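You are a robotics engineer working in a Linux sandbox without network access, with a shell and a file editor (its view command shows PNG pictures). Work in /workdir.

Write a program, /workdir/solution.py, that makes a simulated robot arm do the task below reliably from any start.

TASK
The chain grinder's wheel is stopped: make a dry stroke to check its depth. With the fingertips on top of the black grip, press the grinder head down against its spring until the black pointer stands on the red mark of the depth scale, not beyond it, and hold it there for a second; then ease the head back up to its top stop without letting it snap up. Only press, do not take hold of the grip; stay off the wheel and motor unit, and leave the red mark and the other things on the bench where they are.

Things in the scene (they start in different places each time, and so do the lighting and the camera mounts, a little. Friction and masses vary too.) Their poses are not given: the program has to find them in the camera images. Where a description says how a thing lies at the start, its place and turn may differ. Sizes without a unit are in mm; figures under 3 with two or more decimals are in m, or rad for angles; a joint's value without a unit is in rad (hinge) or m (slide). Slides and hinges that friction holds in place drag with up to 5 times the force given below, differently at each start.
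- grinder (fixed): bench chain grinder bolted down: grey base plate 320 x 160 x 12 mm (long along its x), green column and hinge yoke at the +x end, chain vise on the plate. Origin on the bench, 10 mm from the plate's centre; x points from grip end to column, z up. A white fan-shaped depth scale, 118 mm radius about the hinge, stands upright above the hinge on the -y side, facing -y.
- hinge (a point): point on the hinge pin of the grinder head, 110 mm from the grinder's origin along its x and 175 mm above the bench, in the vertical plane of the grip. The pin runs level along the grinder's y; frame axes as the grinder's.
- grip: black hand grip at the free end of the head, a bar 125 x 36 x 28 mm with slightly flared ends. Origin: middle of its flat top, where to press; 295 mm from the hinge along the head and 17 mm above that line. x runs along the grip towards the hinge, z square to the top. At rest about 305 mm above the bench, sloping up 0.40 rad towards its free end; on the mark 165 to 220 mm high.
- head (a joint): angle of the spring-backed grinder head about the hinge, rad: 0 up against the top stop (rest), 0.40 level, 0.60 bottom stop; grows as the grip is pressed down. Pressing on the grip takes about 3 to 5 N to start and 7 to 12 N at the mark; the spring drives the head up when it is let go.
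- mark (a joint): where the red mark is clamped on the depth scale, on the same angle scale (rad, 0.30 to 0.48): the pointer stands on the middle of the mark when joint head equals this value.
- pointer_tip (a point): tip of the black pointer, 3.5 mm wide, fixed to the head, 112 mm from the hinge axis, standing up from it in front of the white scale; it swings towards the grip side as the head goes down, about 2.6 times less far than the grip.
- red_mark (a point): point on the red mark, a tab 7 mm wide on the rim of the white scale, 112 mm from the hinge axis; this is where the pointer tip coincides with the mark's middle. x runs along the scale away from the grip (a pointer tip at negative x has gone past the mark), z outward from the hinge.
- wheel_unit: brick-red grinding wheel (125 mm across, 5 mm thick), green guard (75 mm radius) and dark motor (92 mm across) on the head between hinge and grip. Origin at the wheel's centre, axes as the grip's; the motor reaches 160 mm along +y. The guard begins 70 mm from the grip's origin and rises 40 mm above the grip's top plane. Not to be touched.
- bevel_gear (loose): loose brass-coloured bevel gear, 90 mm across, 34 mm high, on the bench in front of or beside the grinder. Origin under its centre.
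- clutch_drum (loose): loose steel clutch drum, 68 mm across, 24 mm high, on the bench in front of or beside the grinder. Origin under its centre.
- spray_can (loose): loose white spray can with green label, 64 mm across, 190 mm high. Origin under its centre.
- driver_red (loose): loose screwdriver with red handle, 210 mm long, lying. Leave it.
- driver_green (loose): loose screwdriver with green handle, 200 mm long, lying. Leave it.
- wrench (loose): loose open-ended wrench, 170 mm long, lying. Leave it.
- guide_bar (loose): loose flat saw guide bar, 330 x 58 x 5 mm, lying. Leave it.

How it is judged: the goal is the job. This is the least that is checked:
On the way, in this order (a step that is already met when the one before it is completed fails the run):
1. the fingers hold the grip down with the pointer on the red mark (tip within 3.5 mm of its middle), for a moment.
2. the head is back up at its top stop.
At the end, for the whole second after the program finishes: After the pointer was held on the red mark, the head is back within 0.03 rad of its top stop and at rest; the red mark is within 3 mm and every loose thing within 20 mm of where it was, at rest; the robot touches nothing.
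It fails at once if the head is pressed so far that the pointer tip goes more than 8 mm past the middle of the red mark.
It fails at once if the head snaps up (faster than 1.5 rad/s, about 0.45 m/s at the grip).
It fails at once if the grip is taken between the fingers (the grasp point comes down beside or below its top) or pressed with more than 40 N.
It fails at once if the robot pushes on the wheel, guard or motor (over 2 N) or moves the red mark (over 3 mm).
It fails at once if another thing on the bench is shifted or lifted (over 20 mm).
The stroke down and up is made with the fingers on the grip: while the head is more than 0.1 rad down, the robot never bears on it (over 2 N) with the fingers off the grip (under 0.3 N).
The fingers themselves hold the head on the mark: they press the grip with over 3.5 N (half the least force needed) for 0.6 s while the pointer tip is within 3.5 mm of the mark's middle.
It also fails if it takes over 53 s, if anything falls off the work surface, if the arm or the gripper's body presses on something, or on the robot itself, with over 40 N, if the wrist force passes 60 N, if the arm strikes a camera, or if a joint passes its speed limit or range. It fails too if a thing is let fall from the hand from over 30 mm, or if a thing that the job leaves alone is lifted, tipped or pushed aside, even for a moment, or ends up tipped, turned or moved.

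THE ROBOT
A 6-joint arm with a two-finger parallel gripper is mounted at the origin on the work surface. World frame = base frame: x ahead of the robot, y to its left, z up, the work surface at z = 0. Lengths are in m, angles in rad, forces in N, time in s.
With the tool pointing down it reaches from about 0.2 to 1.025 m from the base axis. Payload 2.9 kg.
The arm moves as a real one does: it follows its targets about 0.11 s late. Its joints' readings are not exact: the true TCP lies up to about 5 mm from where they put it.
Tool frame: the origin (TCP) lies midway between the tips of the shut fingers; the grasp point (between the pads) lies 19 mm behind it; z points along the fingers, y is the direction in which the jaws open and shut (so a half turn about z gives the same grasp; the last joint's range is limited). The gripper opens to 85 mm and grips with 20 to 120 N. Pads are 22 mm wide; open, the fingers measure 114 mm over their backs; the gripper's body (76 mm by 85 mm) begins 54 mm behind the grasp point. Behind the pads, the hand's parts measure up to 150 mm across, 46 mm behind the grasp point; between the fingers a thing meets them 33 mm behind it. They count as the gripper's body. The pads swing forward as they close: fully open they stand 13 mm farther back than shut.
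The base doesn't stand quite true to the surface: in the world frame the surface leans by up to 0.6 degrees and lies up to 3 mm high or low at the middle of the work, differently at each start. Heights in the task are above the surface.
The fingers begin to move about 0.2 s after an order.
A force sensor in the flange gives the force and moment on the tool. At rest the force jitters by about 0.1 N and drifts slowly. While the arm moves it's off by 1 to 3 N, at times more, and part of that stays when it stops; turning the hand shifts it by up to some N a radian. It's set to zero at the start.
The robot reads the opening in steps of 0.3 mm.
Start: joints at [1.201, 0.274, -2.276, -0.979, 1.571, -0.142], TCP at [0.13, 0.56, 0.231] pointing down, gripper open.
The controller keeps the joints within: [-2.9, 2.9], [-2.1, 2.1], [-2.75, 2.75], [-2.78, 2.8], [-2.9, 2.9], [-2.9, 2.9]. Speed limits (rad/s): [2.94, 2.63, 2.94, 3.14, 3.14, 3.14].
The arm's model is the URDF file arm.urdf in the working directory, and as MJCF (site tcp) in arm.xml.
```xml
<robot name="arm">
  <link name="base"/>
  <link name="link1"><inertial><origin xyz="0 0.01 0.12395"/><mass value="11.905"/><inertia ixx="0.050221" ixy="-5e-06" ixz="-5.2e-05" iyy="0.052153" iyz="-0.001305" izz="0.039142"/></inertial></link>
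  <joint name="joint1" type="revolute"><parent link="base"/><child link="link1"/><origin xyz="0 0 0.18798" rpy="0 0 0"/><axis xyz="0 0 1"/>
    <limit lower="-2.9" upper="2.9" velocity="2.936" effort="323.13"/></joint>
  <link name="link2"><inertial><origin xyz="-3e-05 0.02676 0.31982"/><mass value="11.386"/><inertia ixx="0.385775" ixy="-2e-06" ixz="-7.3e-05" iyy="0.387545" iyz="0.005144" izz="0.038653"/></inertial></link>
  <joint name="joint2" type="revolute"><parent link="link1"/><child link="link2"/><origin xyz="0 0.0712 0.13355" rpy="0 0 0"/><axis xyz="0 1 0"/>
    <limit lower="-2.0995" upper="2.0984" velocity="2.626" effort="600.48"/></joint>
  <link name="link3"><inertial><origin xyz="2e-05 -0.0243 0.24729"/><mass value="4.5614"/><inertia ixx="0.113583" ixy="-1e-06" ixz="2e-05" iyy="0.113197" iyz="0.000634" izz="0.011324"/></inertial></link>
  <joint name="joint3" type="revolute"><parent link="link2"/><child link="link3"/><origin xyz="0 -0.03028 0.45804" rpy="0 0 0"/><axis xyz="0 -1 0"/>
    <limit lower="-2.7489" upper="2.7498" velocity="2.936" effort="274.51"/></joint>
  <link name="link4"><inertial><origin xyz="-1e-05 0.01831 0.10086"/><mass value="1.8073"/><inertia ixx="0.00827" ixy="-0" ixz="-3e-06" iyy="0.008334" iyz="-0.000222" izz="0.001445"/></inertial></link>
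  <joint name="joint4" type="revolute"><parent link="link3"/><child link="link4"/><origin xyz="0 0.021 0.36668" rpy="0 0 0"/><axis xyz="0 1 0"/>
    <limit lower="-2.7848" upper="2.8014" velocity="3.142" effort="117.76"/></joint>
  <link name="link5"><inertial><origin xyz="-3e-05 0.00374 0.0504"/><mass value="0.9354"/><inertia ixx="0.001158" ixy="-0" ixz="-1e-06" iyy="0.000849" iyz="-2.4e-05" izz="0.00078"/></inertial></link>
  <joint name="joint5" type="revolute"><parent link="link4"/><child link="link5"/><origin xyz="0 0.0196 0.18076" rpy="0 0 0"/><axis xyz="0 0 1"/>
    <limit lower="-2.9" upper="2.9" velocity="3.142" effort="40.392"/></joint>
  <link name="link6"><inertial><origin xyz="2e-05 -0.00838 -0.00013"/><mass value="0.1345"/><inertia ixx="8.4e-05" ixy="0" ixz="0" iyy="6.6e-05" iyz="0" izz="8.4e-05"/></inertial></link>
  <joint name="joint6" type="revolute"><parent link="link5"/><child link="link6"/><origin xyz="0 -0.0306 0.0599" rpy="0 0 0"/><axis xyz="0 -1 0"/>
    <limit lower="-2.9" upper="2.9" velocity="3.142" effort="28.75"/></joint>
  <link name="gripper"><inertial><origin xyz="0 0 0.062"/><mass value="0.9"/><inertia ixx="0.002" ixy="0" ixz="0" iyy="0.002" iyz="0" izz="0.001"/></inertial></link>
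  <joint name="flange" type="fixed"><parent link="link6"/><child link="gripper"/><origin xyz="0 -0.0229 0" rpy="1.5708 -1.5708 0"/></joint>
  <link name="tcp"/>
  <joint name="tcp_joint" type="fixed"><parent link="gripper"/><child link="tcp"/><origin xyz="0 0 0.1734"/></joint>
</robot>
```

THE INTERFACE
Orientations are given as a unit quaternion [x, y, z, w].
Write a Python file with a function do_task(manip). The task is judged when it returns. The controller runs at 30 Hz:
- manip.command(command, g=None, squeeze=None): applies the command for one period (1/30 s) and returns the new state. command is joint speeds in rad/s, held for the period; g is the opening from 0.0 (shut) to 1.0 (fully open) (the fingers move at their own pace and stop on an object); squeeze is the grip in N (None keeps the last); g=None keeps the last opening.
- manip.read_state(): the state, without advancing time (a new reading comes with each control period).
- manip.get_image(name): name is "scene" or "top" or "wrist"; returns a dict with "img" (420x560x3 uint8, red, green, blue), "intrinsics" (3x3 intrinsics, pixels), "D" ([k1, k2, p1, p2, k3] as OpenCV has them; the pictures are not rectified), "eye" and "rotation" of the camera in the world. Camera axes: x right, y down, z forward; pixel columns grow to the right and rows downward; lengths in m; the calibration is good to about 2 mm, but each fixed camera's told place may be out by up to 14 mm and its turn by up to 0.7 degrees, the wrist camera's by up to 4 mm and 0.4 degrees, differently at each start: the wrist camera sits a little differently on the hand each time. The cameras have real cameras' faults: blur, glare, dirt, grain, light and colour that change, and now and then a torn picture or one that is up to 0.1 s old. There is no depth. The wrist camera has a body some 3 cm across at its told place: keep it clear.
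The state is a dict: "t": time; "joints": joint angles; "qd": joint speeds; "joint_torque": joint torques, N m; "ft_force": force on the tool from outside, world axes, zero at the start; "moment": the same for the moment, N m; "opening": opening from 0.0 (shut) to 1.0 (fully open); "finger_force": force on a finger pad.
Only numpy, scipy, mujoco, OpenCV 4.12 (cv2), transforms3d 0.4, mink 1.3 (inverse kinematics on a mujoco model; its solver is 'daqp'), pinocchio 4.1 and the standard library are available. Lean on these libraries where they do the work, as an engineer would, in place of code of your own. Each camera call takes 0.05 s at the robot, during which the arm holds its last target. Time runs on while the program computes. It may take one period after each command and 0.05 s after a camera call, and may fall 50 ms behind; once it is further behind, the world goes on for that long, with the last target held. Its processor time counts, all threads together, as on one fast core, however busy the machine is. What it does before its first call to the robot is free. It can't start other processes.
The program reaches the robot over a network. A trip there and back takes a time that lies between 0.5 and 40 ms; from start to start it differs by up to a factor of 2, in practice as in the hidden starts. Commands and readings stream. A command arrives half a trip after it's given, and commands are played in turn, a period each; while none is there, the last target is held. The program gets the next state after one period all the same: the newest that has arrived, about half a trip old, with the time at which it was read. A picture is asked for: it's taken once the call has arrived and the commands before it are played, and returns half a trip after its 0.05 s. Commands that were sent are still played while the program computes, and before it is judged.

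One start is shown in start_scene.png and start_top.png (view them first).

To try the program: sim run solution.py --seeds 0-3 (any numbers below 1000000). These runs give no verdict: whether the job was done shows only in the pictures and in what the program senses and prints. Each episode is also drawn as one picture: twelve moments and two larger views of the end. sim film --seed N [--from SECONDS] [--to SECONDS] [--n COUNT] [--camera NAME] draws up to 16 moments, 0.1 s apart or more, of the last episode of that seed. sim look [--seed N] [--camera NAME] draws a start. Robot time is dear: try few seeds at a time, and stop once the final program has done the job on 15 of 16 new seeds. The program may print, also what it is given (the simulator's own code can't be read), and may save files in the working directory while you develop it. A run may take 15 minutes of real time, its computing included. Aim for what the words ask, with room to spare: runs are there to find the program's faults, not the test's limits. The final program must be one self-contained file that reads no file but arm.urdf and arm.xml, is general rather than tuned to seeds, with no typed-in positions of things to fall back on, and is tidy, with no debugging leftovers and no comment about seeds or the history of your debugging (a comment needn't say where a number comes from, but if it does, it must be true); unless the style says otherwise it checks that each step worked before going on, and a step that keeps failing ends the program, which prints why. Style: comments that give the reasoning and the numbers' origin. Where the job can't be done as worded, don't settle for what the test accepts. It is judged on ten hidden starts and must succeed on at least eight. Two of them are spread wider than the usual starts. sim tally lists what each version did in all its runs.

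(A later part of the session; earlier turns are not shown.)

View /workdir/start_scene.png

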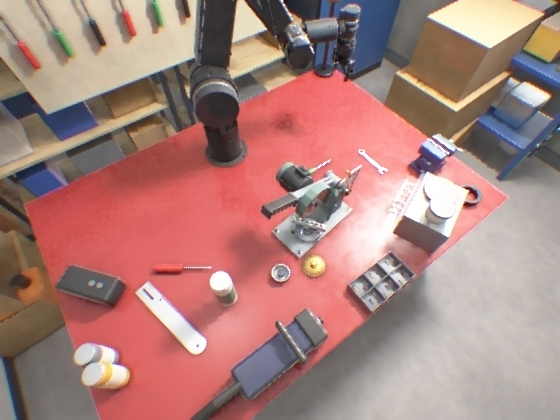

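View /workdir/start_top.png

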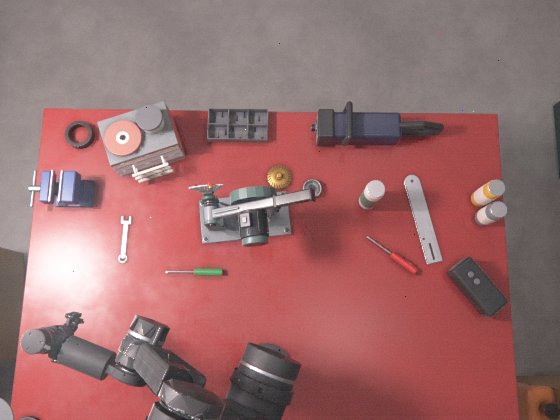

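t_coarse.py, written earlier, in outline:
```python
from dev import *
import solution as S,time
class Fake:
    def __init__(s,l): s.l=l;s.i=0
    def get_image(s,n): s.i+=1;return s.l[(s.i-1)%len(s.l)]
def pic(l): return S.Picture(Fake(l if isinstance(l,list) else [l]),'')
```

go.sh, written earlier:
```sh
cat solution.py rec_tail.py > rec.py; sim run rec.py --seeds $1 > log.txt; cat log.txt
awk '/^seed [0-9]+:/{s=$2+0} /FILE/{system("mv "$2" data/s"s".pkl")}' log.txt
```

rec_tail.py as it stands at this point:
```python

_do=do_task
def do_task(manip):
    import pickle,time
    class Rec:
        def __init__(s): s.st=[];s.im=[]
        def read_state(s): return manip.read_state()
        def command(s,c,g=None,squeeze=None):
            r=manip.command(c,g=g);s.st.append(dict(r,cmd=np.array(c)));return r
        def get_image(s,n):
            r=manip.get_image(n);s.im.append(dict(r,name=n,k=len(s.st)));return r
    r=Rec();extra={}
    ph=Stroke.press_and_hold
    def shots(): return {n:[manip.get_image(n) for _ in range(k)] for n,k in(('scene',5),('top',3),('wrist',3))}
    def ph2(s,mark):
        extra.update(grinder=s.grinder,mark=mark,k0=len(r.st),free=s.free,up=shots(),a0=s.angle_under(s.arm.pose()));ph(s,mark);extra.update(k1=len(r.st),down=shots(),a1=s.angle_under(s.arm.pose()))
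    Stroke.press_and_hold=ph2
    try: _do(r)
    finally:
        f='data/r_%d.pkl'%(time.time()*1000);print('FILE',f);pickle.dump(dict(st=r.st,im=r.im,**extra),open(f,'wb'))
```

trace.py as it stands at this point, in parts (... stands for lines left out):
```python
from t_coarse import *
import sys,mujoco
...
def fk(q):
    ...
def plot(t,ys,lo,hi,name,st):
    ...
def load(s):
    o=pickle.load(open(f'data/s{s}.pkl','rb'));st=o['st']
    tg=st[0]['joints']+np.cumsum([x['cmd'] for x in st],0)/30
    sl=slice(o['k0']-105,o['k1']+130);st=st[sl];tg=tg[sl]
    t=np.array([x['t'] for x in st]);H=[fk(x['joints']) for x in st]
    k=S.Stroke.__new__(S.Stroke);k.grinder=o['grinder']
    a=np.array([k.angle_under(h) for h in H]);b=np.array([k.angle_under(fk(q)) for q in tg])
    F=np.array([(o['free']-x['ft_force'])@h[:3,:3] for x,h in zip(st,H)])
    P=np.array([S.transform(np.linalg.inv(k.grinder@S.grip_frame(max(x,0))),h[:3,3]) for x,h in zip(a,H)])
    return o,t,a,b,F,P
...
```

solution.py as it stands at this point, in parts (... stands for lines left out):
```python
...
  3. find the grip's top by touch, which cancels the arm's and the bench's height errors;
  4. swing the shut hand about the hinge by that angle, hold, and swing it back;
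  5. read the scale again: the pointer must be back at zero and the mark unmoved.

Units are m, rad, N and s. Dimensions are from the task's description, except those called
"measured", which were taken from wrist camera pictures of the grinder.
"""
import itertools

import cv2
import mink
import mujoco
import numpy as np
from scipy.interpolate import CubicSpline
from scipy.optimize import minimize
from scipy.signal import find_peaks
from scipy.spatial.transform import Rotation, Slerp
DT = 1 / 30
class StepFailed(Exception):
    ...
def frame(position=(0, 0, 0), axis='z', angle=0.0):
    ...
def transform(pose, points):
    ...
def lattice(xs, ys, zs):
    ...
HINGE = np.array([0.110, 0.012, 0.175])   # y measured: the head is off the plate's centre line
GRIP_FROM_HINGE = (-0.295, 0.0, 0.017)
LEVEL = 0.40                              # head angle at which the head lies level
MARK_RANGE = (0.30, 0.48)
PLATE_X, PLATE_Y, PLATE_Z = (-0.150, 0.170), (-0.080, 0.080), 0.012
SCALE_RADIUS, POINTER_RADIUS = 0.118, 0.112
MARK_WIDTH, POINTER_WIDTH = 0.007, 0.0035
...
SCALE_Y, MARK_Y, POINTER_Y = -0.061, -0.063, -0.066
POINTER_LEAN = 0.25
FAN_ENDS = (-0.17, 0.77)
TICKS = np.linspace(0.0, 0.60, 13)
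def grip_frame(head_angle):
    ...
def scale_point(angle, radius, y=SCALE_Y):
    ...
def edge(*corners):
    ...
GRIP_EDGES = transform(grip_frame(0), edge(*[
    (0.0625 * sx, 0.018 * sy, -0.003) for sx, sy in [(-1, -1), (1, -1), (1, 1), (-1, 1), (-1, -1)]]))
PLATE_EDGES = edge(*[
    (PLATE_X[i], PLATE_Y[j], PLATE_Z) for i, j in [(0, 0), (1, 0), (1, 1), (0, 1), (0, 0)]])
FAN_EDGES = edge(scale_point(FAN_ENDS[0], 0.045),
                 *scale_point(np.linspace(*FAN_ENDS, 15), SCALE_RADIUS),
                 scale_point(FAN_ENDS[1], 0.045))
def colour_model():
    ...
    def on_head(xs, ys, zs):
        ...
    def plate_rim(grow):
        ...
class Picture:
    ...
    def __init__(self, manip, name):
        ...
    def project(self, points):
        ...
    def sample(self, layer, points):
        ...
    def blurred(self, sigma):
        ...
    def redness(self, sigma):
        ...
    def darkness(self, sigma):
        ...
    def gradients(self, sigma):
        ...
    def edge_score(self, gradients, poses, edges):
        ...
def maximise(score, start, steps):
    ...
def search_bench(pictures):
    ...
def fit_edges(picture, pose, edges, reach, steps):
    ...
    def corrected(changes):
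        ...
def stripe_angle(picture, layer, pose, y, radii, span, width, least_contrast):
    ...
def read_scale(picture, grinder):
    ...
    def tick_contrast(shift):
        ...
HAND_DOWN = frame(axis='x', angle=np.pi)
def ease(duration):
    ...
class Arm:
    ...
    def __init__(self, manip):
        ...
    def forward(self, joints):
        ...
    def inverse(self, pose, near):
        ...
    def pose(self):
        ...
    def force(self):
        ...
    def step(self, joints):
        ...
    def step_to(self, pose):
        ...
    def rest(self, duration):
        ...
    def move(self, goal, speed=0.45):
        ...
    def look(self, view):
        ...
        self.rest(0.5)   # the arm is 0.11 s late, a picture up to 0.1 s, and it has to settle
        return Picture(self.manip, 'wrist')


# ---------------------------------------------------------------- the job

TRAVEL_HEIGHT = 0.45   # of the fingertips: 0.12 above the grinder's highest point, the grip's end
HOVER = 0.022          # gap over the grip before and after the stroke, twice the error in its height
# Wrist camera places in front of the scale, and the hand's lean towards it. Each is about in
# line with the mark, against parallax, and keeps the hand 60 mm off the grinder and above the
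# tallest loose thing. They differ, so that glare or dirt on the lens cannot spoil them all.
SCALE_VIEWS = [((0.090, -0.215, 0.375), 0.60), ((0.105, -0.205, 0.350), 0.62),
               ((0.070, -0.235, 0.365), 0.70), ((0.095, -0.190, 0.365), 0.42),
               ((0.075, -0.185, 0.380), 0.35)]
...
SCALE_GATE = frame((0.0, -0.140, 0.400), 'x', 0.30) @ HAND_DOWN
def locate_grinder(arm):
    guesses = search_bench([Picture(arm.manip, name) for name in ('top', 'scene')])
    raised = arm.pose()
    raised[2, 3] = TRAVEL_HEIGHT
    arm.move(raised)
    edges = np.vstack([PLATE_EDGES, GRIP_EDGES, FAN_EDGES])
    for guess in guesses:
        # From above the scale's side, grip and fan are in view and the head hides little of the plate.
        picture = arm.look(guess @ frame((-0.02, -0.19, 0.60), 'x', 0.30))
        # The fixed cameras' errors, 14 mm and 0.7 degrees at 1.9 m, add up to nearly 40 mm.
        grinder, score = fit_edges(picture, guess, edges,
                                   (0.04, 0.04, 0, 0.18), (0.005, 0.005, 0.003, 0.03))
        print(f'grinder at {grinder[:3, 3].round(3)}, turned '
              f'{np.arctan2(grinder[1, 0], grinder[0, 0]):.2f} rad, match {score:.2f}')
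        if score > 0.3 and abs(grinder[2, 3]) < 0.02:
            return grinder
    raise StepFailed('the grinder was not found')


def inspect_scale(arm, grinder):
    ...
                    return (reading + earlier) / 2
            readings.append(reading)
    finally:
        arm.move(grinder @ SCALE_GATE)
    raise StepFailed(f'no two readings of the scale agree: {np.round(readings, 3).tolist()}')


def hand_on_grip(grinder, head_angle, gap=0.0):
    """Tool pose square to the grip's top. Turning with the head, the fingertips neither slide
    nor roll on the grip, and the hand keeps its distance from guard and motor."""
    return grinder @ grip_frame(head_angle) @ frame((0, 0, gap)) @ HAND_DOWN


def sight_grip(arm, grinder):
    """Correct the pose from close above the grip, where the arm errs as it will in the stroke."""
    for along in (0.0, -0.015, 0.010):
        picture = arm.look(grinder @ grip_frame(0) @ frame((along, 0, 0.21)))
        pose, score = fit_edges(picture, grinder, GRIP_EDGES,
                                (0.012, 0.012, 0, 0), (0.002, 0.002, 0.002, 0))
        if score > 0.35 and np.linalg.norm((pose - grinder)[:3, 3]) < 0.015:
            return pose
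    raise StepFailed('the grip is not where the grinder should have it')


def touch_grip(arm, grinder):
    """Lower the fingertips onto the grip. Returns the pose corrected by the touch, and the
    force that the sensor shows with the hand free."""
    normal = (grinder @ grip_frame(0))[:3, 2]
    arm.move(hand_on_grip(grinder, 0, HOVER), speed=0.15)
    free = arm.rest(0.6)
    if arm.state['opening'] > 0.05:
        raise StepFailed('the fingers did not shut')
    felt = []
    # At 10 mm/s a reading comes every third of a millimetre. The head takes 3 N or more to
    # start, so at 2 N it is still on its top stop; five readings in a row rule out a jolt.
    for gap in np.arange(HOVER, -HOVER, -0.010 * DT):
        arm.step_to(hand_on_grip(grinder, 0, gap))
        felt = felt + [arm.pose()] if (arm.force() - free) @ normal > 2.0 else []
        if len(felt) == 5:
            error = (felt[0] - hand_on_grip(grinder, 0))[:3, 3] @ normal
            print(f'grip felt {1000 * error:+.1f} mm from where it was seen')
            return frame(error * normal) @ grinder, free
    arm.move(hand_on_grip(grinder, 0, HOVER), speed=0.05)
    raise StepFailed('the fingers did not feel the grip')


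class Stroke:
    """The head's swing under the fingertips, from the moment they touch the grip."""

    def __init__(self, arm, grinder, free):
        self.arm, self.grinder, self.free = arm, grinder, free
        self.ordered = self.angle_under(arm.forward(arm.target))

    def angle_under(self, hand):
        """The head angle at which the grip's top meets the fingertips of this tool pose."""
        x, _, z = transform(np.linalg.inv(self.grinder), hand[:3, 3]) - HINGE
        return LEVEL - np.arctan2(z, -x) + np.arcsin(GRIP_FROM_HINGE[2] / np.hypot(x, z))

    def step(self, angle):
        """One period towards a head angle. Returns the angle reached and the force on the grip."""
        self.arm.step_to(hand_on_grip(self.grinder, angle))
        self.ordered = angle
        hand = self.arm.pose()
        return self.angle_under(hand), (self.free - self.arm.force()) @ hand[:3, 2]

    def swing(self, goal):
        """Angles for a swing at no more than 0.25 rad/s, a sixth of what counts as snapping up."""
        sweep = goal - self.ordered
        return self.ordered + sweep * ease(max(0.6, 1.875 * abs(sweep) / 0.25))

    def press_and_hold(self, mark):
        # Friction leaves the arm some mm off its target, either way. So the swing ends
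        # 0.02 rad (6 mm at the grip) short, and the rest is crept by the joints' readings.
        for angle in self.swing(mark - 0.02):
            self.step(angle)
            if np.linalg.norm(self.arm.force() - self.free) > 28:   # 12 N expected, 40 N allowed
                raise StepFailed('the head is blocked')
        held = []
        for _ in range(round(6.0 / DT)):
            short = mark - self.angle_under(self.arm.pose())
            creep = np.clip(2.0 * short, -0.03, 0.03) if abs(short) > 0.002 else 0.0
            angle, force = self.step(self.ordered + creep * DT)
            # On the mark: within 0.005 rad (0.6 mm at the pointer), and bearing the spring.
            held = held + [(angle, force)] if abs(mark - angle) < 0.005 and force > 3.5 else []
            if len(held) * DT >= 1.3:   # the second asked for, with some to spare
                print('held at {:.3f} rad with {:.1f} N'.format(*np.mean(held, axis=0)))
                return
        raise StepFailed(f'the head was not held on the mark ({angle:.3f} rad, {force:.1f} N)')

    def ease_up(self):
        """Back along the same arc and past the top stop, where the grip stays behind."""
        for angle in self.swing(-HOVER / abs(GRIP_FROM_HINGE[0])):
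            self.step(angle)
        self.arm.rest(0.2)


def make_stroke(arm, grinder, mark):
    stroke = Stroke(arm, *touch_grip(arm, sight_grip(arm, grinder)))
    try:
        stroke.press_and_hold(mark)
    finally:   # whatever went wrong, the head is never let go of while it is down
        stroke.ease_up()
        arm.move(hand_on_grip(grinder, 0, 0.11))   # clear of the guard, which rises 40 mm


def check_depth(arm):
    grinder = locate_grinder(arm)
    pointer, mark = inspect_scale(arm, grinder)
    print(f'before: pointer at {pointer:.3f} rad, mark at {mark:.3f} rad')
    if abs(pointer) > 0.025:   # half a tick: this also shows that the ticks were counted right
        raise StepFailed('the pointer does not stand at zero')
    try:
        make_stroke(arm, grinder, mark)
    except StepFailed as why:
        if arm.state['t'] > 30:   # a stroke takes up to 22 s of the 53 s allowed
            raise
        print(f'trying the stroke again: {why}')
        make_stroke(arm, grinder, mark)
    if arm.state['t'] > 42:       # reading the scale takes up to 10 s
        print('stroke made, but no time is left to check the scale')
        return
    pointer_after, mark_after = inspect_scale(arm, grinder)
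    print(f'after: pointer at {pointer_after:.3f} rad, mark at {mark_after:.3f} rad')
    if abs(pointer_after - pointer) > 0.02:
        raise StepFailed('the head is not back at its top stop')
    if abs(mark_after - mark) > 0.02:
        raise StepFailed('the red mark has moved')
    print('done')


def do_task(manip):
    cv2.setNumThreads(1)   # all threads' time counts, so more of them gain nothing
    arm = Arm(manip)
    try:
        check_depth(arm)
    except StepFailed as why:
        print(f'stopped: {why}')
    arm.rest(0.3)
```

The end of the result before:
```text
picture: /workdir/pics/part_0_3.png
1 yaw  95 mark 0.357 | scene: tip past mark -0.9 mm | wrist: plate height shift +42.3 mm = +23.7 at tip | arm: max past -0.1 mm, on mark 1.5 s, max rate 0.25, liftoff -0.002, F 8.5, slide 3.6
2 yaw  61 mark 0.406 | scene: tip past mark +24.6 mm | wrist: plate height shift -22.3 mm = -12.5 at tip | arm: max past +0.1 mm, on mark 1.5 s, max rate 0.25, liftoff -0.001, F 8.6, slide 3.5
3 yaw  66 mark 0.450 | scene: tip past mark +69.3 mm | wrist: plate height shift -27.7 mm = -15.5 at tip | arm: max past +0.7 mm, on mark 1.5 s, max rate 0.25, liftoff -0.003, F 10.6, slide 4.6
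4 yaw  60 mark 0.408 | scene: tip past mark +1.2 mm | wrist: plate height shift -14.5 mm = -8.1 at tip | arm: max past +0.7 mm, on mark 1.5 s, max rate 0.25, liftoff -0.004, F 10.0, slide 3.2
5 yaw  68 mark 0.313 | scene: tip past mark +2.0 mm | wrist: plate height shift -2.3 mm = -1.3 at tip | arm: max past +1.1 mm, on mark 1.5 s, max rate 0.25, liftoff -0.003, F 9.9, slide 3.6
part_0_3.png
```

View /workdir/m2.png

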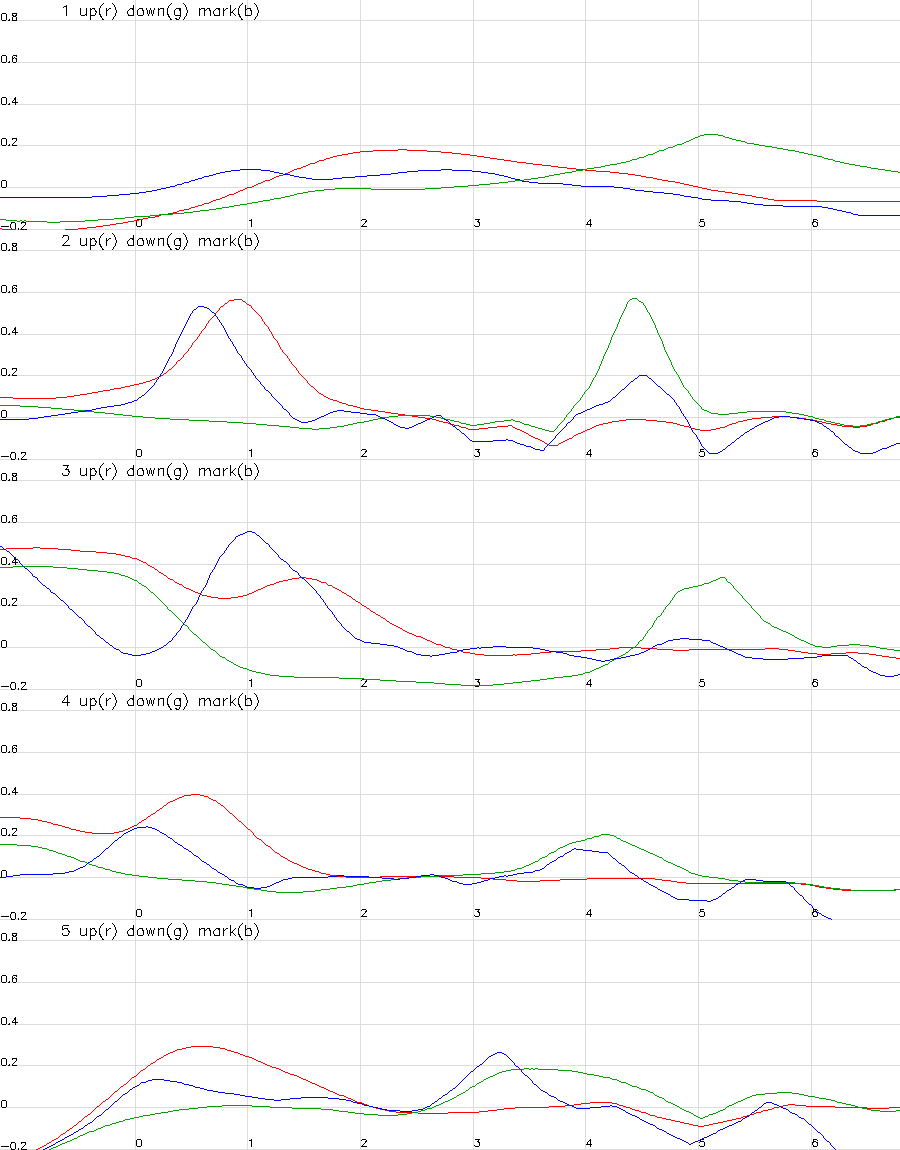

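```bash
cd /workdir; cat > verify4.py <<'E'
from t_coarse import *
import sys,importlib.util
sp=importlib.util.spec_from_file_location('tr','trace.py');tr=importlib.util.module_from_spec(sp);sp.loader.exec_module(tr)
def mean(l): p=pic(l);p.rgb=np.median([x['img'] for x in l],0).astype('f4');return p
# silhouette of the grip's free half as the scene camera sees it
L=np.vstack([S.edge((-.025,.017,-.001),(-.0625,.017,-.001),(-.0625,-.017,-.001)),S.edge((-.0625,-.017,-.027),(.04,-.017,-.027))])
L=np.vstack([L+(L[:,1:]-L[:,:1])*u for u in(-.33,0,.33)])
T=[]
for s in sys.argv[1:]:
    try: o,t,a,b,F,P=tr.load(s)
    except KeyError: print(s,'no hold');continue
    g=o['grinder'];up,dn=mean(o['up']['scene']),mean(o['down']['scene'])
    c=(g@S.grip_frame(0))[:3,3];v=c-up.eye;v/=np.linalg.norm(v);B=np.linalg.svd(v[None])[2][1:]
    E0=S.transform(S.grip_frame(o['a0']),L)
    D=S.lattice(*[np.arange(-.03,.03,.002)]*2,[0])[:,:2]
    d=D[up.edge_score(up.gradients(1),[S.frame(d@B)@g for d in D],np.vstack([E0,S.PLATE_EDGES,S.FAN_EDGES])).argmax()]
    gr=up.gradients(.8);d,_=S.maximise(lambda d:up.edge_score(gr,[S.frame(d@B)@g],E0)[0],d,np.array([.001,.001]));gs=S.frame(d@B)@g
    A=o['mark']+np.arange(-.08,.08,.001);sc=dn.edge_score(dn.gradients(.8),[gs@S.grip_frame(x) for x in A],L);best=A[sc.argmax()]
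    n=len(a)-130;i=n+np.argmax(F[n:,2]<2)
    print(s,'yaw %3.0f mark %.3f | scene: tip past mark %+.1f mm (score %.2f) | arm: max past %+.1f mm, on mark %.1f s, max rate %.2f, liftoff %.3f, F %.1f, slide %.1f'%(np.degrees(np.arctan2(g[1,0],g[0,0])),o['mark'],(best-o['mark'])*112,sc.max(),(a[:i].max()-o['mark'])*112,(abs(a[:n]-o['mark'])<.01).sum()/30,np.abs((a[3:i]-a[:i-3])/(t[3:i]-t[:i-3]))[105:].max(),a[i],F[n-30:n,2].mean(),np.ptp(P[105:i,:2],axis=0).max()*1e3))
    im=draw(dn,gs,np.vstack([S.transform(S.grip_frame(o['mark']),L[:len(L)//3]),S.FAN_EDGES[:1]]),140,3);cv2.putText(im,s,(5,20),0,.7,(0,255,255),2);T.append(im)
while len(T)%4:T.append(T[0]*0)
cv2.imwrite('m2.png',np.vstack([np.hstack(T[i:i+4]) for i in range(0,len(T),4)]))
E
python3 verify4.py 1 2 3 4 5
```

View /workdir/m2.png

View /workdir/pics/part_0_3.png

```text
1 yaw  95 mark 0.357 | scene: tip past mark -1.3 mm (score 0.52) | arm: max past -0.1 mm, on mark 1.5 s, max rate 0.25, liftoff -0.002, F 8.5, slide 3.6
2 yaw  61 mark 0.406 | scene: tip past mark -2.6 mm (score 0.51) | arm: max past +0.1 mm, on mark 1.5 s, max rate 0.25, liftoff -0.001, F 8.6, slide 3.5
3 yaw  66 mark 0.450 | scene: tip past mark +1.3 mm (score 0.46) | arm: max past +0.7 mm, on mark 1.5 s, max rate 0.25, liftoff -0.003, F 10.6, slide 4.6
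4 yaw  60 mark 0.408 | scene: tip past mark -0.1 mm (score 0.55) | arm: max past +0.7 mm, on mark 1.5 s, max rate 0.25, liftoff -0.004, F 10.0, slide 3.2
5 yaw  68 mark 0.313 | scene: tip past mark -0.3 mm (score 0.51) | arm: max past +1.1 mm, on mark 1.5 s, max rate 0.25, liftoff -0.003, F 9.9, slide 3.6
```

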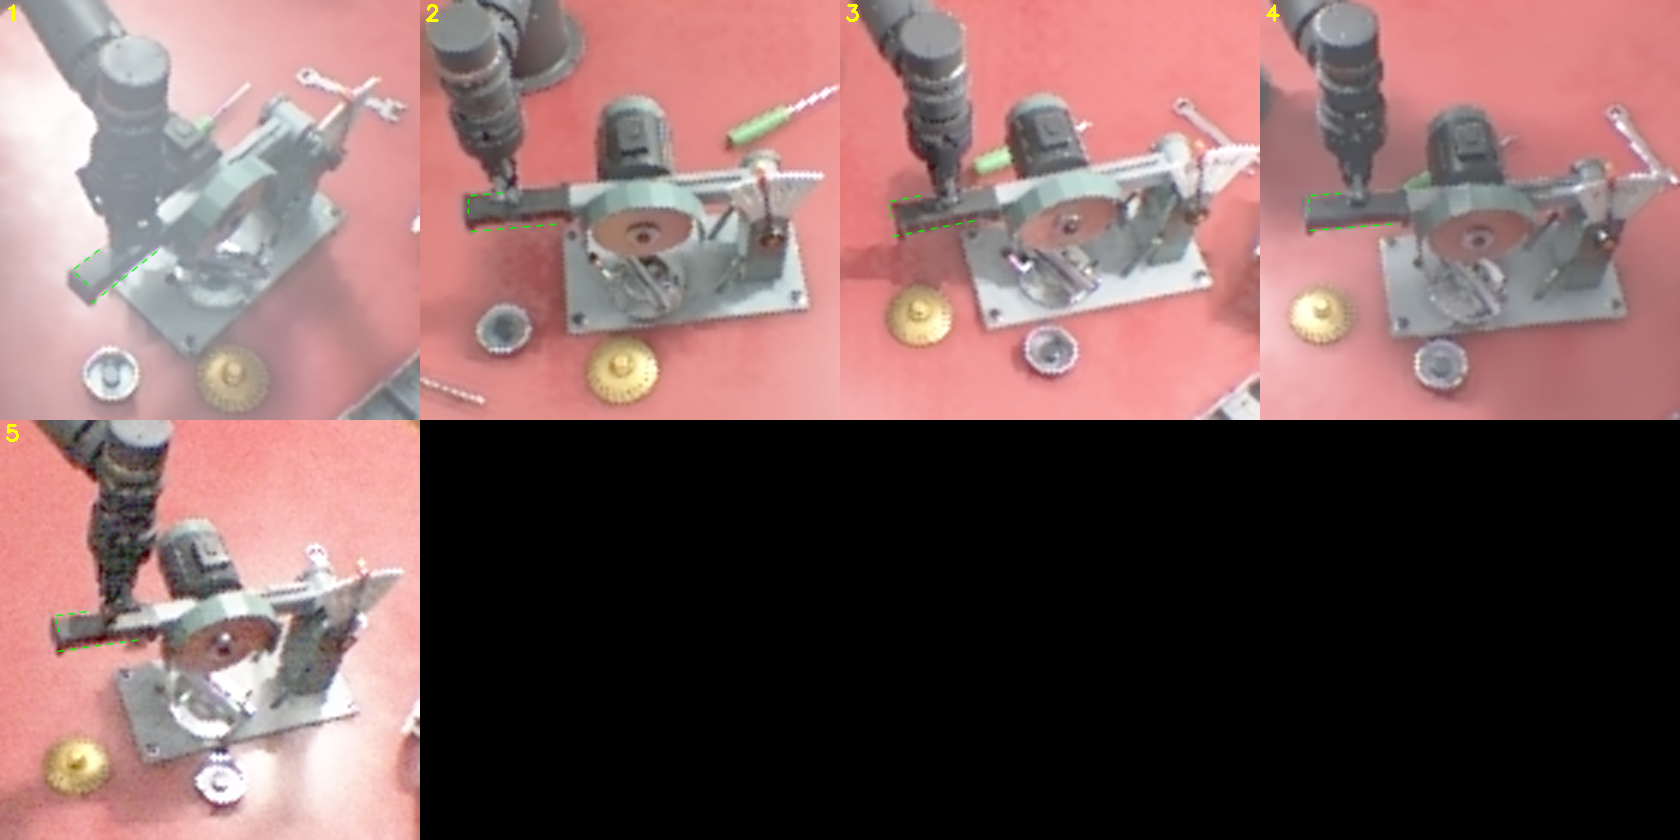

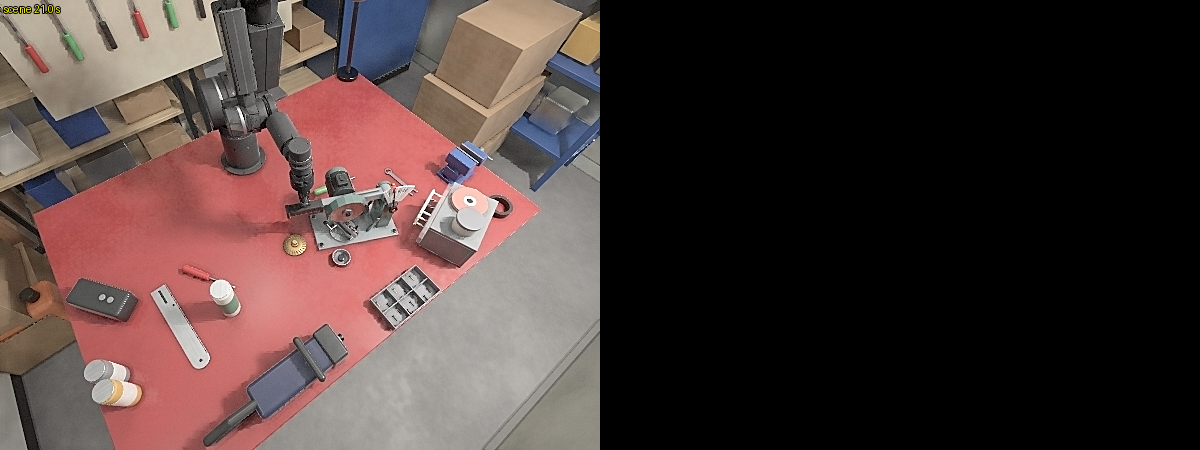

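```bash
cd /workdir; cat > t_reach.py <<'E'
import solution as S,numpy as np,itertools
from multiprocessing import Pool
class M:
    def __init__(s): s.q=np.array([1.201,0.274,-2.276,-0.979,1.571,-0.142]);s.t=0;s.v=0;s.Q=[]
    def read_state(s): return dict(joints=s.q,t=s.t,ft_force=np.zeros(3),opening=0)
    def command(s,c,g=None): s.q=s.q+c/30;s.t+=1/30;s.v=max(s.v,abs(c).max());s.Q.append(s.q);return s.read_state()
    def get_image(s,n): return dict(eye=np.array([.1224,.6325,.3735]))
S.Picture=lambda *a:None
def run(p):
    m=M();a=S.Arm(m);g=S.frame((p[0],p[1],0),'z',np.radians(p[2]));ok=0;w='over'
    try:
        r=a.pose();r[2,3]=S.TRAVEL_HEIGHT;a.move(r)
        a.look(g@getattr(S,'OVERVIEWS',[S.frame((-0.02,-0.19,0.60),'x',0.30)])[0]);w='gate';a.move(g@S.SCALE_GATE)
        for pl,l in S.SCALE_VIEWS:
            try: a.look(g@S.frame(pl,'x',l));ok+=1
            except S.StepFailed: pass
        a.move(g@S.SCALE_GATE);w='sight';a.look(g@S.grip_frame(0)@S.frame((0,0,.21)));w='hover';a.move(S.hand_on_grip(g,0,.02));w='arc'
        for x in np.linspace(-.07,.48,70): a.step_to(S.hand_on_grip(g,x))
    except S.StepFailed: return p,'FAIL '+w
    Q=np.array(m.Q)
    return p,('views %d v %.1f q3 %.2f %.2f'%(ok,m.v,Q[:,2].min(),Q[:,2].max()) if ok<4 or m.v>1.6 or Q[:,2].min()<-2.65 else None)
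if __name__=='__main__':
    R=Pool(4).map(run,list(itertools.product([.42,.47,.54,.60,.65],[-.14,-.03,.15,.32,.4],[35,50,75,100,115])))
    for p,r in R:
        if r: print(p,r)
E
OMP_NUM_THREADS=1 python3 t_reach.py
```

```bash
cd /workdir; cat > t_stress.py <<'E'
from t_coarse import *
import sys,collections
from multiprocessing import Pool
def run(s):
    cv2.setNumThreads(1);rng=np.random.default_rng(int(s));o=pickle.load(open(f'data/s{s}.pkl','rb'));im=o['im']
    def bad(l):
        b,h,n,k=rng.uniform(.1,1.1),rng.uniform(0,.45),rng.uniform(0,8),rng.uniform(.6,1.3)*rng.uniform(.93,1.07,3)
        return pic([dict(x,img=np.clip((cv2.GaussianBlur(x['img'].astype('f4'),(0,0),b)*(1-h)+150*h)*k+rng.normal(0,n,x['img'].shape),0,255).astype('u1')) for x in l])
    R=((0.04,0.04,0,0.18),(0.005,0.005,0.003,0.03))
    g,_=S.fit_edges(pic(im[7:10]),S.search_bench([pic(im[1:4]),pic(im[4:7])])[0],ALL,*R)
    E=[];C=[]
    for _ in range(8):
        c=S.search_bench([bad(im[1:4]),bad(im[4:7])])[0];d=np.linalg.inv(g)@c;C.append((np.linalg.norm(d[:2,3])*1e3,abs(np.arctan2(d[1,0],d[0,0]))))
        h,sc=S.fit_edges(bad(im[7:10]),c,ALL,*R);E.append((np.linalg.norm((h-g)[:3,3])*1e3,sc))
    wrong=max(S.fit_edges(pic(im[7:10]),g@S.frame(d,'z',y),ALL,*R)[1] for d,y in[((.07,0,0),0),((-.07,0,0),0),((0,.07,0),0),((0,0,0),.4)])
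    V=[];why=collections.Counter()
    for i in range(40):
        try: V.append(S.read_scale(bad(im[10+3*(i%2):13+3*(i%2)]),g@S.frame(rng.uniform(-.006,.006,3),'z',rng.uniform(-.02,.02)))-[0,o['mark']])
        except S.StepFailed as e: why[str(e)[:12]]+=1
    gi=max(i for i,x in enumerate(im) if x['k']<o['k0'])-2;Gp=[]
    for _ in range(10):
        h,sc=S.fit_edges(bad(im[gi:gi+3]),g@S.frame(rng.uniform(-.005,.005,3)),S.GRIP_EDGES,(0.012,0.012,0,0),(0.002,0.002,0.002,0))
        Gp.append([*abs((np.linalg.inv(o['grinder']@S.grip_frame(0))@h@S.grip_frame(0))[:3,3])*1e3,-sc])
    V=np.array(V);E=np.array(E)
    return f'{s} coarse {np.max(C,0).round(2)} over err {E[:,0].max():.1f} min sc {E[:,1].min():.2f} wrong {wrong:.2f} | ptr>.025 {(abs(V[:,0])>.025).sum()} med {np.median(V[:,0]):.3f} mark max {abs(V[:,1]).max():.4f} {dict(why)} | grip {np.max(Gp,0).round(2)}'
if __name__=='__main__': print(*Pool(4).map(run,sys.argv[1:]),sep='\n')
E
OMP_NUM_THREADS=1 python3 t_stress.py 2 3 4 5
```

```text
(0.42, -0.14, 35) FAIL arc
(0.42, -0.14, 50) FAIL arc
(0.42, -0.14, 75) views 5 v 2.1 q3 -2.58 -1.46
(0.42, -0.14, 100) views 5 v 4.0 q3 -2.56 -1.47
(0.42, -0.14, 115) views 5 v 4.7 q3 -2.54 -1.52
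(0.42, -0.03, 35) FAIL arc
(0.42, -0.03, 50) FAIL arc
(0.42, -0.03, 75) views 5 v 2.2 q3 -2.73 -1.55
(0.42, -0.03, 100) views 5 v 3.1 q3 -2.62 -1.51
(0.42, -0.03, 115) views 5 v 4.3 q3 -2.61 -1.53
(0.42, 0.15, 35) FAIL arc
(0.42, 0.15, 50) FAIL arc
(0.42, 0.15, 75) FAIL arc
(0.42, 0.15, 100) views 5 v 2.1 q3 -2.66 -1.47
(0.42, 0.15, 115) views 5 v 2.1 q3 -2.56 -1.44
(0.42, 0.32, 35) FAIL arc
(0.42, 0.32, 50) FAIL arc
(0.42, 0.32, 75) FAIL arc
(0.42, 0.32, 100) views 5 v 1.9 q3 -2.64 -1.25
(0.42, 0.32, 115) views 5 v 2.1 q3 -2.49 -1.17
(0.42, 0.4, 35) FAIL arc
(0.42, 0.4, 50) FAIL arc
(0.42, 0.4, 75) FAIL arc
(0.42, 0.4, 100) views 5 v 1.8 q3 -2.57 -1.09
(0.42, 0.4, 115) views 5 v 2.0 q3 -2.43 -0.97
(0.47, -0.14, 35) FAIL arc
(0.47, -0.14, 50) views 5 v 2.0 q3 -2.69 -1.36
(0.47, -0.14, 75) views 5 v 2.1 q3 -2.47 -1.31
(0.47, -0.14, 100) views 5 v 3.5 q3 -2.44 -1.32
(0.47, -0.14, 115) views 5 v 4.2 q3 -2.42 -1.38
(0.47, -0.03, 35) FAIL arc
(0.47, -0.03, 50) FAIL arc
(0.47, -0.03, 75) views 5 v 2.1 q3 -2.62 -1.39
(0.47, -0.03, 100) views 5 v 2.7 q3 -2.50 -1.37
(0.47, -0.03, 115) views 5 v 3.8 q3 -2.49 -1.39
(0.47, 0.15, 35) FAIL arc
(0.47, 0.15, 50) FAIL arc
(0.47, 0.15, 75) FAIL arc
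(0.47, 0.15, 100) views 5 v 2.1 q3 -2.53 -1.30
(0.47, 0.15, 115) views 5 v 2.1 q3 -2.45 -1.30
(0.47, 0.32, 35) FAIL arc
(0.47, 0.32, 50) FAIL arc
(0.47, 0.32, 75) views 5 v 2.2 q3 -2.74 -1.32
(0.47, 0.32, 100) views 5 v 2.0 q3 -2.51 -1.06
(0.47, 0.32, 115) views 5 v 2.1 q3 -2.36 -0.98
(0.47, 0.4, 35) FAIL arc
(0.47, 0.4, 50) FAIL arc
(0.47, 0.4, 75) views 5 v 2.5 q3 -2.66 -1.24
(0.47, 0.4, 100) views 5 v 1.8 q3 -2.45 -0.88
(0.47, 0.4, 115) views 5 v 2.1 q3 -2.30 -0.74
(0.54, -0.14, 35) views 5 v 1.9 q3 -2.69 -1.26
(0.54, -0.14, 50) views 5 v 2.0 q3 -2.55 -1.12
(0.54, -0.14, 75) views 5 v 2.1 q3 -2.32 -1.02
(0.54, -0.14, 100) views 5 v 3.0 q3 -2.28 -1.08
(0.54, -0.14, 115) views 5 v 3.8 q3 -2.28 -1.14
(0.54, -0.03, 35) FAIL arc
(0.54, -0.03, 50) views 5 v 1.7 q3 -2.70 -1.28
(0.54, -0.03, 75) views 5 v 2.1 q3 -2.46 -1.12
(0.54, -0.03, 100) views 5 v 2.3 q3 -2.33 -1.13
(0.54, -0.03, 115) views 5 v 3.3 q3 -2.31 -1.15
(0.54, 0.15, 35) FAIL arc
(0.54, 0.15, 50) FAIL arc
(0.54, 0.15, 75) views 5 v 1.9 q3 -2.59 -1.15
(0.54, 0.15, 100) views 5 v 2.1 q3 -2.35 -1.01
(0.54, 0.15, 115) views 5 v 2.0 q3 -2.28 -1.03
(0.54, 0.32, 35) views 5 v 2.9 q3 -2.75 -1.71
(0.54, 0.32, 50) views 5 v 2.8 q3 -2.71 -1.46
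(0.54, 0.32, 75) views 5 v 2.2 q3 -2.56 -1.04
(0.54, 0.32, 100) views 5 v 2.0 q3 -2.33 -0.71
(0.54, 0.32, 115) views 5 v 2.1 q3 -2.28 -0.61
(0.54, 0.4, 35) views 5 v 3.1 q3 -2.62 -1.67
(0.54, 0.4, 50) views 5 v 3.0 q3 -2.61 -1.44
(0.54, 0.4, 75) views 5 v 2.5 q3 -2.49 -0.94
(0.54, 0.4, 100) views 5 v 1.9 q3 -2.28 -0.43
(0.54, 0.4, 115) views 4 v 2.1 q3 -2.28 -0.59
(0.6, -0.14, 35) views 5 v 2.0 q3 -2.55 -1.04
(0.6, -0.14, 50) views 5 v 1.9 q3 -2.42 -0.85
(0.6, -0.14, 75) views 5 v 2.1 q3 -2.28 -0.69
(0.6, -0.14, 100) views 5 v 2.7 q3 -2.28 -0.82
(0.6, -0.14, 115) views 5 v 3.5 q3 -2.28 -0.89
(0.6, -0.03, 35) views 5 v 2.4 q3 -2.68 -1.25
(0.6, -0.03, 50) views 5 v 1.8 q3 -2.55 -1.04
(0.6, -0.03, 75) views 5 v 2.1 q3 -2.31 -0.82
(0.6, -0.03, 100) views 5 v 2.1 q3 -2.28 -0.84
(0.6, -0.03, 115) views 5 v 3.1 q3 -2.28 -0.91
(0.6, 0.15, 35) views 5 v 2.7 q3 -2.73 -1.46
(0.6, 0.15, 50) views 5 v 2.5 q3 -2.64 -1.21
(0.6, 0.15, 75) views 5 v 1.9 q3 -2.43 -0.86
(0.6, 0.15, 100) views 5 v 2.1 q3 -2.28 -0.68
(0.6, 0.15, 115) views 5 v 2.0 q3 -2.28 -0.72
(0.6, 0.32, 35) views 5 v 3.1 q3 -2.60 -1.54
(0.6, 0.32, 50) views 5 v 2.9 q3 -2.56 -1.24
(0.6, 0.32, 75) views 5 v 2.2 q3 -2.40 -0.72
(0.6, 0.32, 100) views 4 v 2.0 q3 -2.28 -0.56
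(0.6, 0.32, 115) views 4 v 2.1 q3 -2.28 -0.45
(0.6, 0.4, 35) views 5 v 3.2 q3 -2.49 -1.50
(0.6, 0.4, 50) views 5 v 3.1 q3 -2.47 -1.21
(0.6, 0.4, 75) views 5 v 2.5 q3 -2.34 -0.58
(0.6, 0.4, 100) views 3 v 2.0 q3 -2.28 -0.26
(0.6, 0.4, 115) FAIL over
(0.65, -0.14, 35) views 5 v 2.2 q3 -2.44 -0.81
(0.65, -0.14, 50) views 5 v 1.9 q3 -2.30 -0.53
(0.65, -0.14, 75) views 5 v 2.1 q3 -2.28 -0.14
(0.65, -0.14, 100) views 5 v 2.5 q3 -2.28 -0.48
(0.65, -0.14, 115) views 5 v 3.3 q3 -2.28 -0.60
(0.65, -0.03, 35) views 5 v 2.5 q3 -2.55 -1.05
(0.65, -0.03, 50) views 5 v 1.9 q3 -2.43 -0.79
(0.65, -0.03, 75) views 5 v 2.1 q3 -2.28 -0.44
(0.65, -0.03, 100) views 5 v 2.0 q3 -2.28 -0.48
(0.65, -0.03, 115) views 5 v 2.9 q3 -2.28 -0.63
(0.65, 0.15, 35) views 5 v 2.9 q3 -2.60 -1.28
(0.65, 0.15, 50) views 5 v 2.5 q3 -2.51 -0.99
(0.65, 0.15, 75) views 5 v 1.9 q3 -2.30 -0.51
(0.65, 0.15, 100) views 4 v 2.1 q3 -2.28 -0.56
(0.65, 0.15, 115) views 5 v 2.0 q3 -2.28 -0.26
(0.65, 0.32, 35) views 5 v 3.2 q3 -2.48 -1.37
(0.65, 0.32, 50) views 5 v 3.0 q3 -2.44 -1.02
(0.65, 0.32, 75) views 5 v 2.2 q3 -2.28 -0.24
(0.65, 0.32, 100) views 2 v 2.1 q3 -2.28 -0.10
(0.65, 0.32, 115) FAIL over
(0.65, 0.4, 35) views 5 v 3.3 q3 -2.38 -1.35
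(0.65, 0.4, 50) views 5 v 3.2 q3 -2.35 -0.99
(0.65, 0.4, 75) views 4 v 2.5 q3 -2.28 -0.33
(0.65, 0.4, 100) FAIL over
(0.65, 0.4, 115) FAIL over
```

```text
2 coarse [27.25  0.01] over err 0.9 min sc 0.37 wrong 0.29 | ptr>.025 0 med 0.011 mark max 0.0069 {} | grip [ 2.69  0.34  7.13 -0.47]
3 coarse [11.35  0.01] over err 1.3 min sc 0.37 wrong 0.25 | ptr>.025 0 med 0.009 mark max 0.0053 {} | grip [ 1.86  0.18  6.19 -0.46]
4 coarse [19.7   0.01] over err 3.6 min sc 0.39 wrong 0.41 | ptr>.025 0 med 0.003 mark max 0.0021 {} | grip [ 0.15  0.16  4.98 -0.57]
5 coarse [12.21  0.05] over err 0.6 min sc 0.41 wrong 0.44 | ptr>.025 0 med 0.006 mark max 0.0027 {} | grip [ 1.7   0.21  3.37 -0.53]
```

```bash
cd /workdir; python3 - <<'E'
s=open('solution.py').read()
a=s.index('def hand_on_grip');b=s.index('def sight_grip');c=s.index('def touch_grip');d=s.index('def check_depth')
new='''class Stroke:
    """One stroke of the head under the fingertips.

    The hand turns with the head as if fixed to it. So the fingertips do not roll on the grip,
    their exact shape does not matter, and the hand keeps its distance from guard and motor.
    """

    def __init__(self, arm, grinder, mark):
        self.arm, self.grinder, self.mark = arm, grinder, mark
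        self.seat = self.choose_seat()
        self.free = None      # the force that the sensor shows with the hand free
        self.ordered = None   # the head angle last ordered

    def choose_seat(self):
        """The tool's pose in the grip's frame: square to its top if the elbow allows.

        Near the base that would fold the elbow to its limit, 2.75 rad. Leaning the hand
        outward opens it. The least lean is taken that leaves 0.15 rad at the stroke's bottom.
        """
        grip = self.grinder @ grip_frame(self.mark)
        axis = np.cross((0, 0, 1), grip[:3, :3].T @ (*grip[:2, 3], 0))
        for lean in (0.0, 0.1, 0.2, 0.3, 0.4):
            # Leaning, the fingertips bear on an edge about half a pad's width from the TCP.
            seat = frame((0, 0, 0.011 * np.sin(lean)))
            seat[:3, :3] = Rotation.from_rotvec(lean * axis / np.linalg.norm(axis)).as_matrix()
            with contextlib.suppress(StepFailed):
                if abs(self.arm.inverse(grip @ seat @ HAND_DOWN, self.arm.target)[2]) < 2.60:
                    return seat @ HAND_DOWN
        raise StepFailed('the arm cannot follow the grip down to the mark')

    def hand(self, angle, gap=0.0):
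        """The tool pose on the grip, or a gap above it, at a head angle."""
        return self.grinder @ grip_frame(angle) @ frame((0, 0, gap)) @ self.seat

    def angle_under(self, hand):
        """The head angle at which the grip's top meets the fingertips of this tool pose."""
        x, _, z = transform(np.linalg.inv(self.grinder), hand[:3, 3]) - HINGE
        height = GRIP_FROM_HINGE[2] + self.seat[2, 3]
        return LEVEL - np.arctan2(z, -x) + np.arcsin(height / np.hypot(x, z))

    def touch(self):
        """Lower the fingertips onto the grip, and correct the grinder's pose by where it is felt."""
        arm = self.arm
        normal = (self.grinder @ grip_frame(0))[:3, 2]
        arm.move(self.hand(0, HOVER), speed=0.15)
        self.free = arm.rest(0.6)
        if arm.state['opening'] > 0.05:
            raise StepFailed('the fingers did not shut')
        # At 10 mm/s a reading comes every third of a millimetre. The head takes 3 N or more to
        # start, so at 2 N it is still on its top stop; five readings in a row rule out a jolt.
        felt = []
        for gap in np.arange(HOVER, -HOVER, -0.010 * DT):
            arm.step_to(self.hand(0, gap))
            if (arm.force() - self.free) @ normal > 2.0:
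                felt.append((arm.pose() - self.hand(0))[:3, 3] @ normal)
            else:
                felt = []
                self.free += (arm.force() - self.free) * DT   # follows the drift, 1 s behind
            if len(felt) == 5:
                break
        if len(felt) < 5 or abs(felt[0]) > 0.7 * HOVER:
            arm.move(self.hand(0, HOVER), speed=0.05)
            raise StepFailed('the grip was not felt where it was seen')
        print(f'grip felt {1000 * felt[0]:+.1f} mm from where it was seen')
        self.grinder = frame(felt[0] * normal) @ self.grinder
        self.ordered = self.angle_under(arm.forward(arm.target))

    def step(self, angle):
        self.arm.step_to(self.hand(angle))
        self.ordered = angle

    def press(self, angle):
        """One period of pressing. Returns the head angle reached and the force on the grip's top."""
        self.step(angle)
        force = self.arm.force() - self.free
        if np.linalg.norm(force) > 28:   # up to 12 N and the pads' friction are due, 40 N allowed
            raise StepFailed('the head is blocked')
        return self.angle_under(self.arm.pose()), force @ (self.grinder @ grip_frame(angle))[:3, 2]

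    def swing(self, goal):
        """Angles for a swing at no more than 0.25 rad/s, a sixth of what counts as snapping up."""
        sweep = goal - self.ordered
        return self.ordered + sweep * ease(max(0.6, 1.875 * abs(sweep) / 0.25))

    def press_and_hold(self):
        # Friction leaves the arm some mm off its target, either way. So the swing ends
        # 0.02 rad (6 mm at the grip) short, and the rest is crept by the joints' readings.
        for order in self.swing(self.mark - 0.02):
            angle, force = self.press(order)
        held = []
        for _ in range(round(6.0 / DT)):
            short = self.mark - angle
            # A gain of 2/s is gentle against the arm's lag; the dead band keeps it from hunting.
            creep = np.clip(2.0 * short, -0.03, 0.03) if abs(short) > 0.002 else 0.0
            angle, force = self.press(self.ordered + creep * DT)
            # On the mark: within 0.006 rad (0.7 mm at the pointer), and bearing the spring.
            on_mark = abs(self.mark - angle) < 0.006 and force > 3.5
            held = held + [(angle, force)] if on_mark else []
            if len(held) * DT >= 1.3:   # the second asked for, with some to spare
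                print('held at {:.3f} rad with {:.1f} N'.format(*np.mean(held, axis=0)))
                return
        raise StepFailed(f'the head was not held on the mark ({angle:.3f} rad, {force:.1f} N)')

    def ease_up(self):
        """Back along the same arc and past the top stop, where the grip stays behind."""
        for angle in self.swing(-HOVER / abs(GRIP_FROM_HINGE[0])):
            self.step(angle)
        self.arm.rest(0.2)


def make_stroke(arm, grinder, mark):
    stroke = Stroke(arm, sight_grip(arm, grinder), mark)
    stroke.touch()
    try:
        stroke.press_and_hold()
    finally:   # whatever went wrong, the head is never let go of while it is down
        stroke.ease_up()
        arm.move(stroke.hand(0, 0.11))   # clear of the guard, which rises 40 mm


'''
s=s[:a]+s[b:c]+new+s[d:]
s=s.replace("import itertools\n","import contextlib\nimport itertools\n")
s=s.replace("HOVER = 0.022          # gap over the grip before and after the stroke, twice the error in its height","HOVER = 0.024          # gap over the grip before and after the stroke; its height is seen to about 10 mm")
s=s.replace("""        if score > 0.3 and abs""","""        # A true match scores about 0.4, as the head and the column hide part of the plate.
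        if score > 0.3 and abs""")
s=s.replace("""        if score > 0.35 and np""","""        # A true match scores 0.5 or so, and lies within the arm's and the camera's errors.
        if score > 0.3 and np""").replace("[:3, 3]) < 0.015:","[:3, 3]) < 0.018:")
open('solution.py','w').write(s)
t=open('rec_tail.py').read().replace("def ph2(s,mark):","def ph2(s):").replace("mark=mark,","mark=s.mark,seat=s.seat,").replace("ph(s,mark)","ph(s);print('lean',np.arccos(-s.seat[2,2]).round(2))");open('rec_tail.py','w').write(t)
t=open('trace.py').read().replace("k.grinder=o['grinder']","k.grinder=o['grinder'];k.seat=o.get('seat',S.HAND_DOWN)").replace("@h[:3,:3] for","@(h@np.linalg.inv(k.seat)@S.HAND_DOWN)[:3,:3] for");open('trace.py','w').write(t)
t=open('t_reach.py').read().replace("w='hover';a.move(S.hand_on_grip(g,0,.02));w='arc'","w='seat';k=S.Stroke(a,g,.48);w='hover';a.move(k.hand(0));w='arc';k.ordered=0").replace("for x in np.linspace(-.07,.48,70): a.step_to(S.hand_on_grip(g,x))","for x in k.swing(.48): k.step(x)\n        k.ease_up();a.move(k.hand(0,.11));a.move(g@S.SCALE_GATE)").replace("'views %d v","'lean %.1f '%np.arccos(-k.seat[2,2])+'views %d v").replace("if ok<4","if k.seat[2,2]>-.94 or ok<4");open('t_reach.py','w').write(t)
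E
OMP_NUM_THREADS=1 python3 t_reach.py; bash go.sh 8-11; python3 verify4.py 8 9 10 11
```

```text
(0.42, -0.14, 35) lean 0.4 views 5 v 1.5 q3 -2.55 -1.60
(0.42, -0.03, 35) FAIL seat
(0.42, -0.03, 50) lean 0.4 views 5 v 1.4 q3 -2.58 -1.66
(0.42, 0.15, 35) FAIL seat
(0.42, 0.15, 50) FAIL seat
(0.42, 0.15, 75) lean 0.4 views 5 v 1.4 q3 -2.52 -1.58
(0.42, 0.32, 35) FAIL seat
(0.42, 0.32, 50) FAIL seat
(0.42, 0.4, 50) lean 0.4 views 5 v 1.5 q3 -2.51 -1.45
(0.47, -0.03, 35) FAIL seat
(0.47, 0.15, 35) FAIL seat
(0.47, 0.15, 50) FAIL seat
(0.47, 0.32, 35) lean 0.4 views 5 v 1.5 q3 -2.54 -1.48
(0.47, 0.32, 50) lean 0.4 views 5 v 1.5 q3 -2.52 -1.50
(0.54, 0.15, 35) lean 0.4 views 5 v 1.4 q3 -2.52 -1.52
(0.6, 0.4, 100) lean 0.0 views 3 v 1.4 q3 -2.28 -0.26
(0.6, 0.4, 115) FAIL over
(0.65, 0.32, 100) lean 0.0 views 2 v 1.4 q3 -2.28 -0.10
(0.65, 0.32, 115) FAIL over
(0.65, 0.4, 100) FAIL over
(0.65, 0.4, 115) FAIL over
seed 8: ran (31.84 s, 0.19 s of it while the program computed)
  peaks (forces smoothed over 0.04 s; joint_speed as a share of its limit): {'wrist_N': 15.83, 'joint_speed': 0.42}
  printed:
    grinder at [0.442 0.303 0.002], turned 1.54 rad, match 0.42
    before: pointer at 0.005 rad, mark at 0.455 rad
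    grip felt -1.2 mm from where it was seen
    held at 0.453 rad with 10.0 N
    lean 0.2
    after: pointer at 0.004 rad, mark at 0.455 rad
    done
    FILE data/r_1799216453090.pkl
seed 9: ran (32.84 s, 0.2 s of it while the program computed)
  peaks (forces smoothed over 0.04 s; joint_speed as a share of its limit): {'wrist_N': 13.37, 'joint_speed': 0.45}
  printed:
    grinder at [0.525 0.027 0.002], turned 1.53 rad, match 0.42
    before: pointer at 0.005 rad, mark at 0.428 rad
    grip felt -0.9 mm from where it was seen
    held at 0.426 rad with 11.0 N
    lean 0.0
    after: pointer at 0.006 rad, mark at 0.427 rad
    done
    FILE data/r_1799216448448.pkl
seed 10: ran (33.74 s, 0.27 s of it while the program computed)
  peaks (forces smoothed over 0.04 s; joint_speed as a share of its limit): {'wrist_N': 13.66, 'joint_speed': 0.42}
  printed:
    grinder at [0.574 0.049 0.004], turned 1.44 rad, match 0.44
    before: pointer at 0.007 rad, mark at 0.452 rad
    grip felt -3.2 mm from where it was seen
    held at 0.450 rad with 10.1 N
    lean 0.0
    after: pointer at 0.007 rad, mark at 0.452 rad
    done
    FILE data/r_1799216448322.pkl
seed 11: ran (30.54 s, 0.27 s of it while the program computed)
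  peaks (forces smoothed over 0.04 s; joint_speed as a share of its limit): {'wrist_N': 12.09, 'joint_speed': 0.42}
  printed:
    grinder at [0.526 0.19  0.   ], turned 1.00 rad, match 0.38
    before: pointer at 0.009 rad, mark at 0.327 rad
    grip felt +0.6 mm from where it was seen
    held at 0.324 rad with 8.3 N
    lean 0.1
    after: pointer at 0.008 rad, mark at 0.327 rad
    done
    FILE data/r_1799216445738.pkl
seed 8 drawn, picture: /workdir/pics/film_23_8.png
seed 9 drawn, picture: /workdir/pics/film_23_9.png
seed 10 drawn, picture: /workdir/pics/film_23_10.png
seed 11 drawn, picture: /workdir/pics/film_23_11.png
4 run
8 yaw  88 mark 0.455 | scene: tip past mark -0.9 mm (score 0.55) | arm: max past +0.4 mm, on mark 1.5 s, max rate 0.25, liftoff -0.005, F 10.0, slide 3.2
9 yaw  88 mark 0.428 | scene: tip past mark +0.6 mm (score 0.47) | arm: max past -0.2 mm, on mark 1.5 s, max rate 0.25, liftoff -0.003, F 11.0, slide 3.7
10 yaw  83 mark 0.452 | scene: tip past mark -0.8 mm (score 0.56) | arm: max past -0.2 mm, on mark 1.5 s, max rate 0.25, liftoff -0.001, F 10.0, slide 3.8
11 yaw  57 mark 0.327 | scene: tip past mark -1.8 mm (score 0.52) | arm: max past +1.1 mm, on mark 1.5 s, max rate 0.28, liftoff -0.001, F 8.3, slide 3.3
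```

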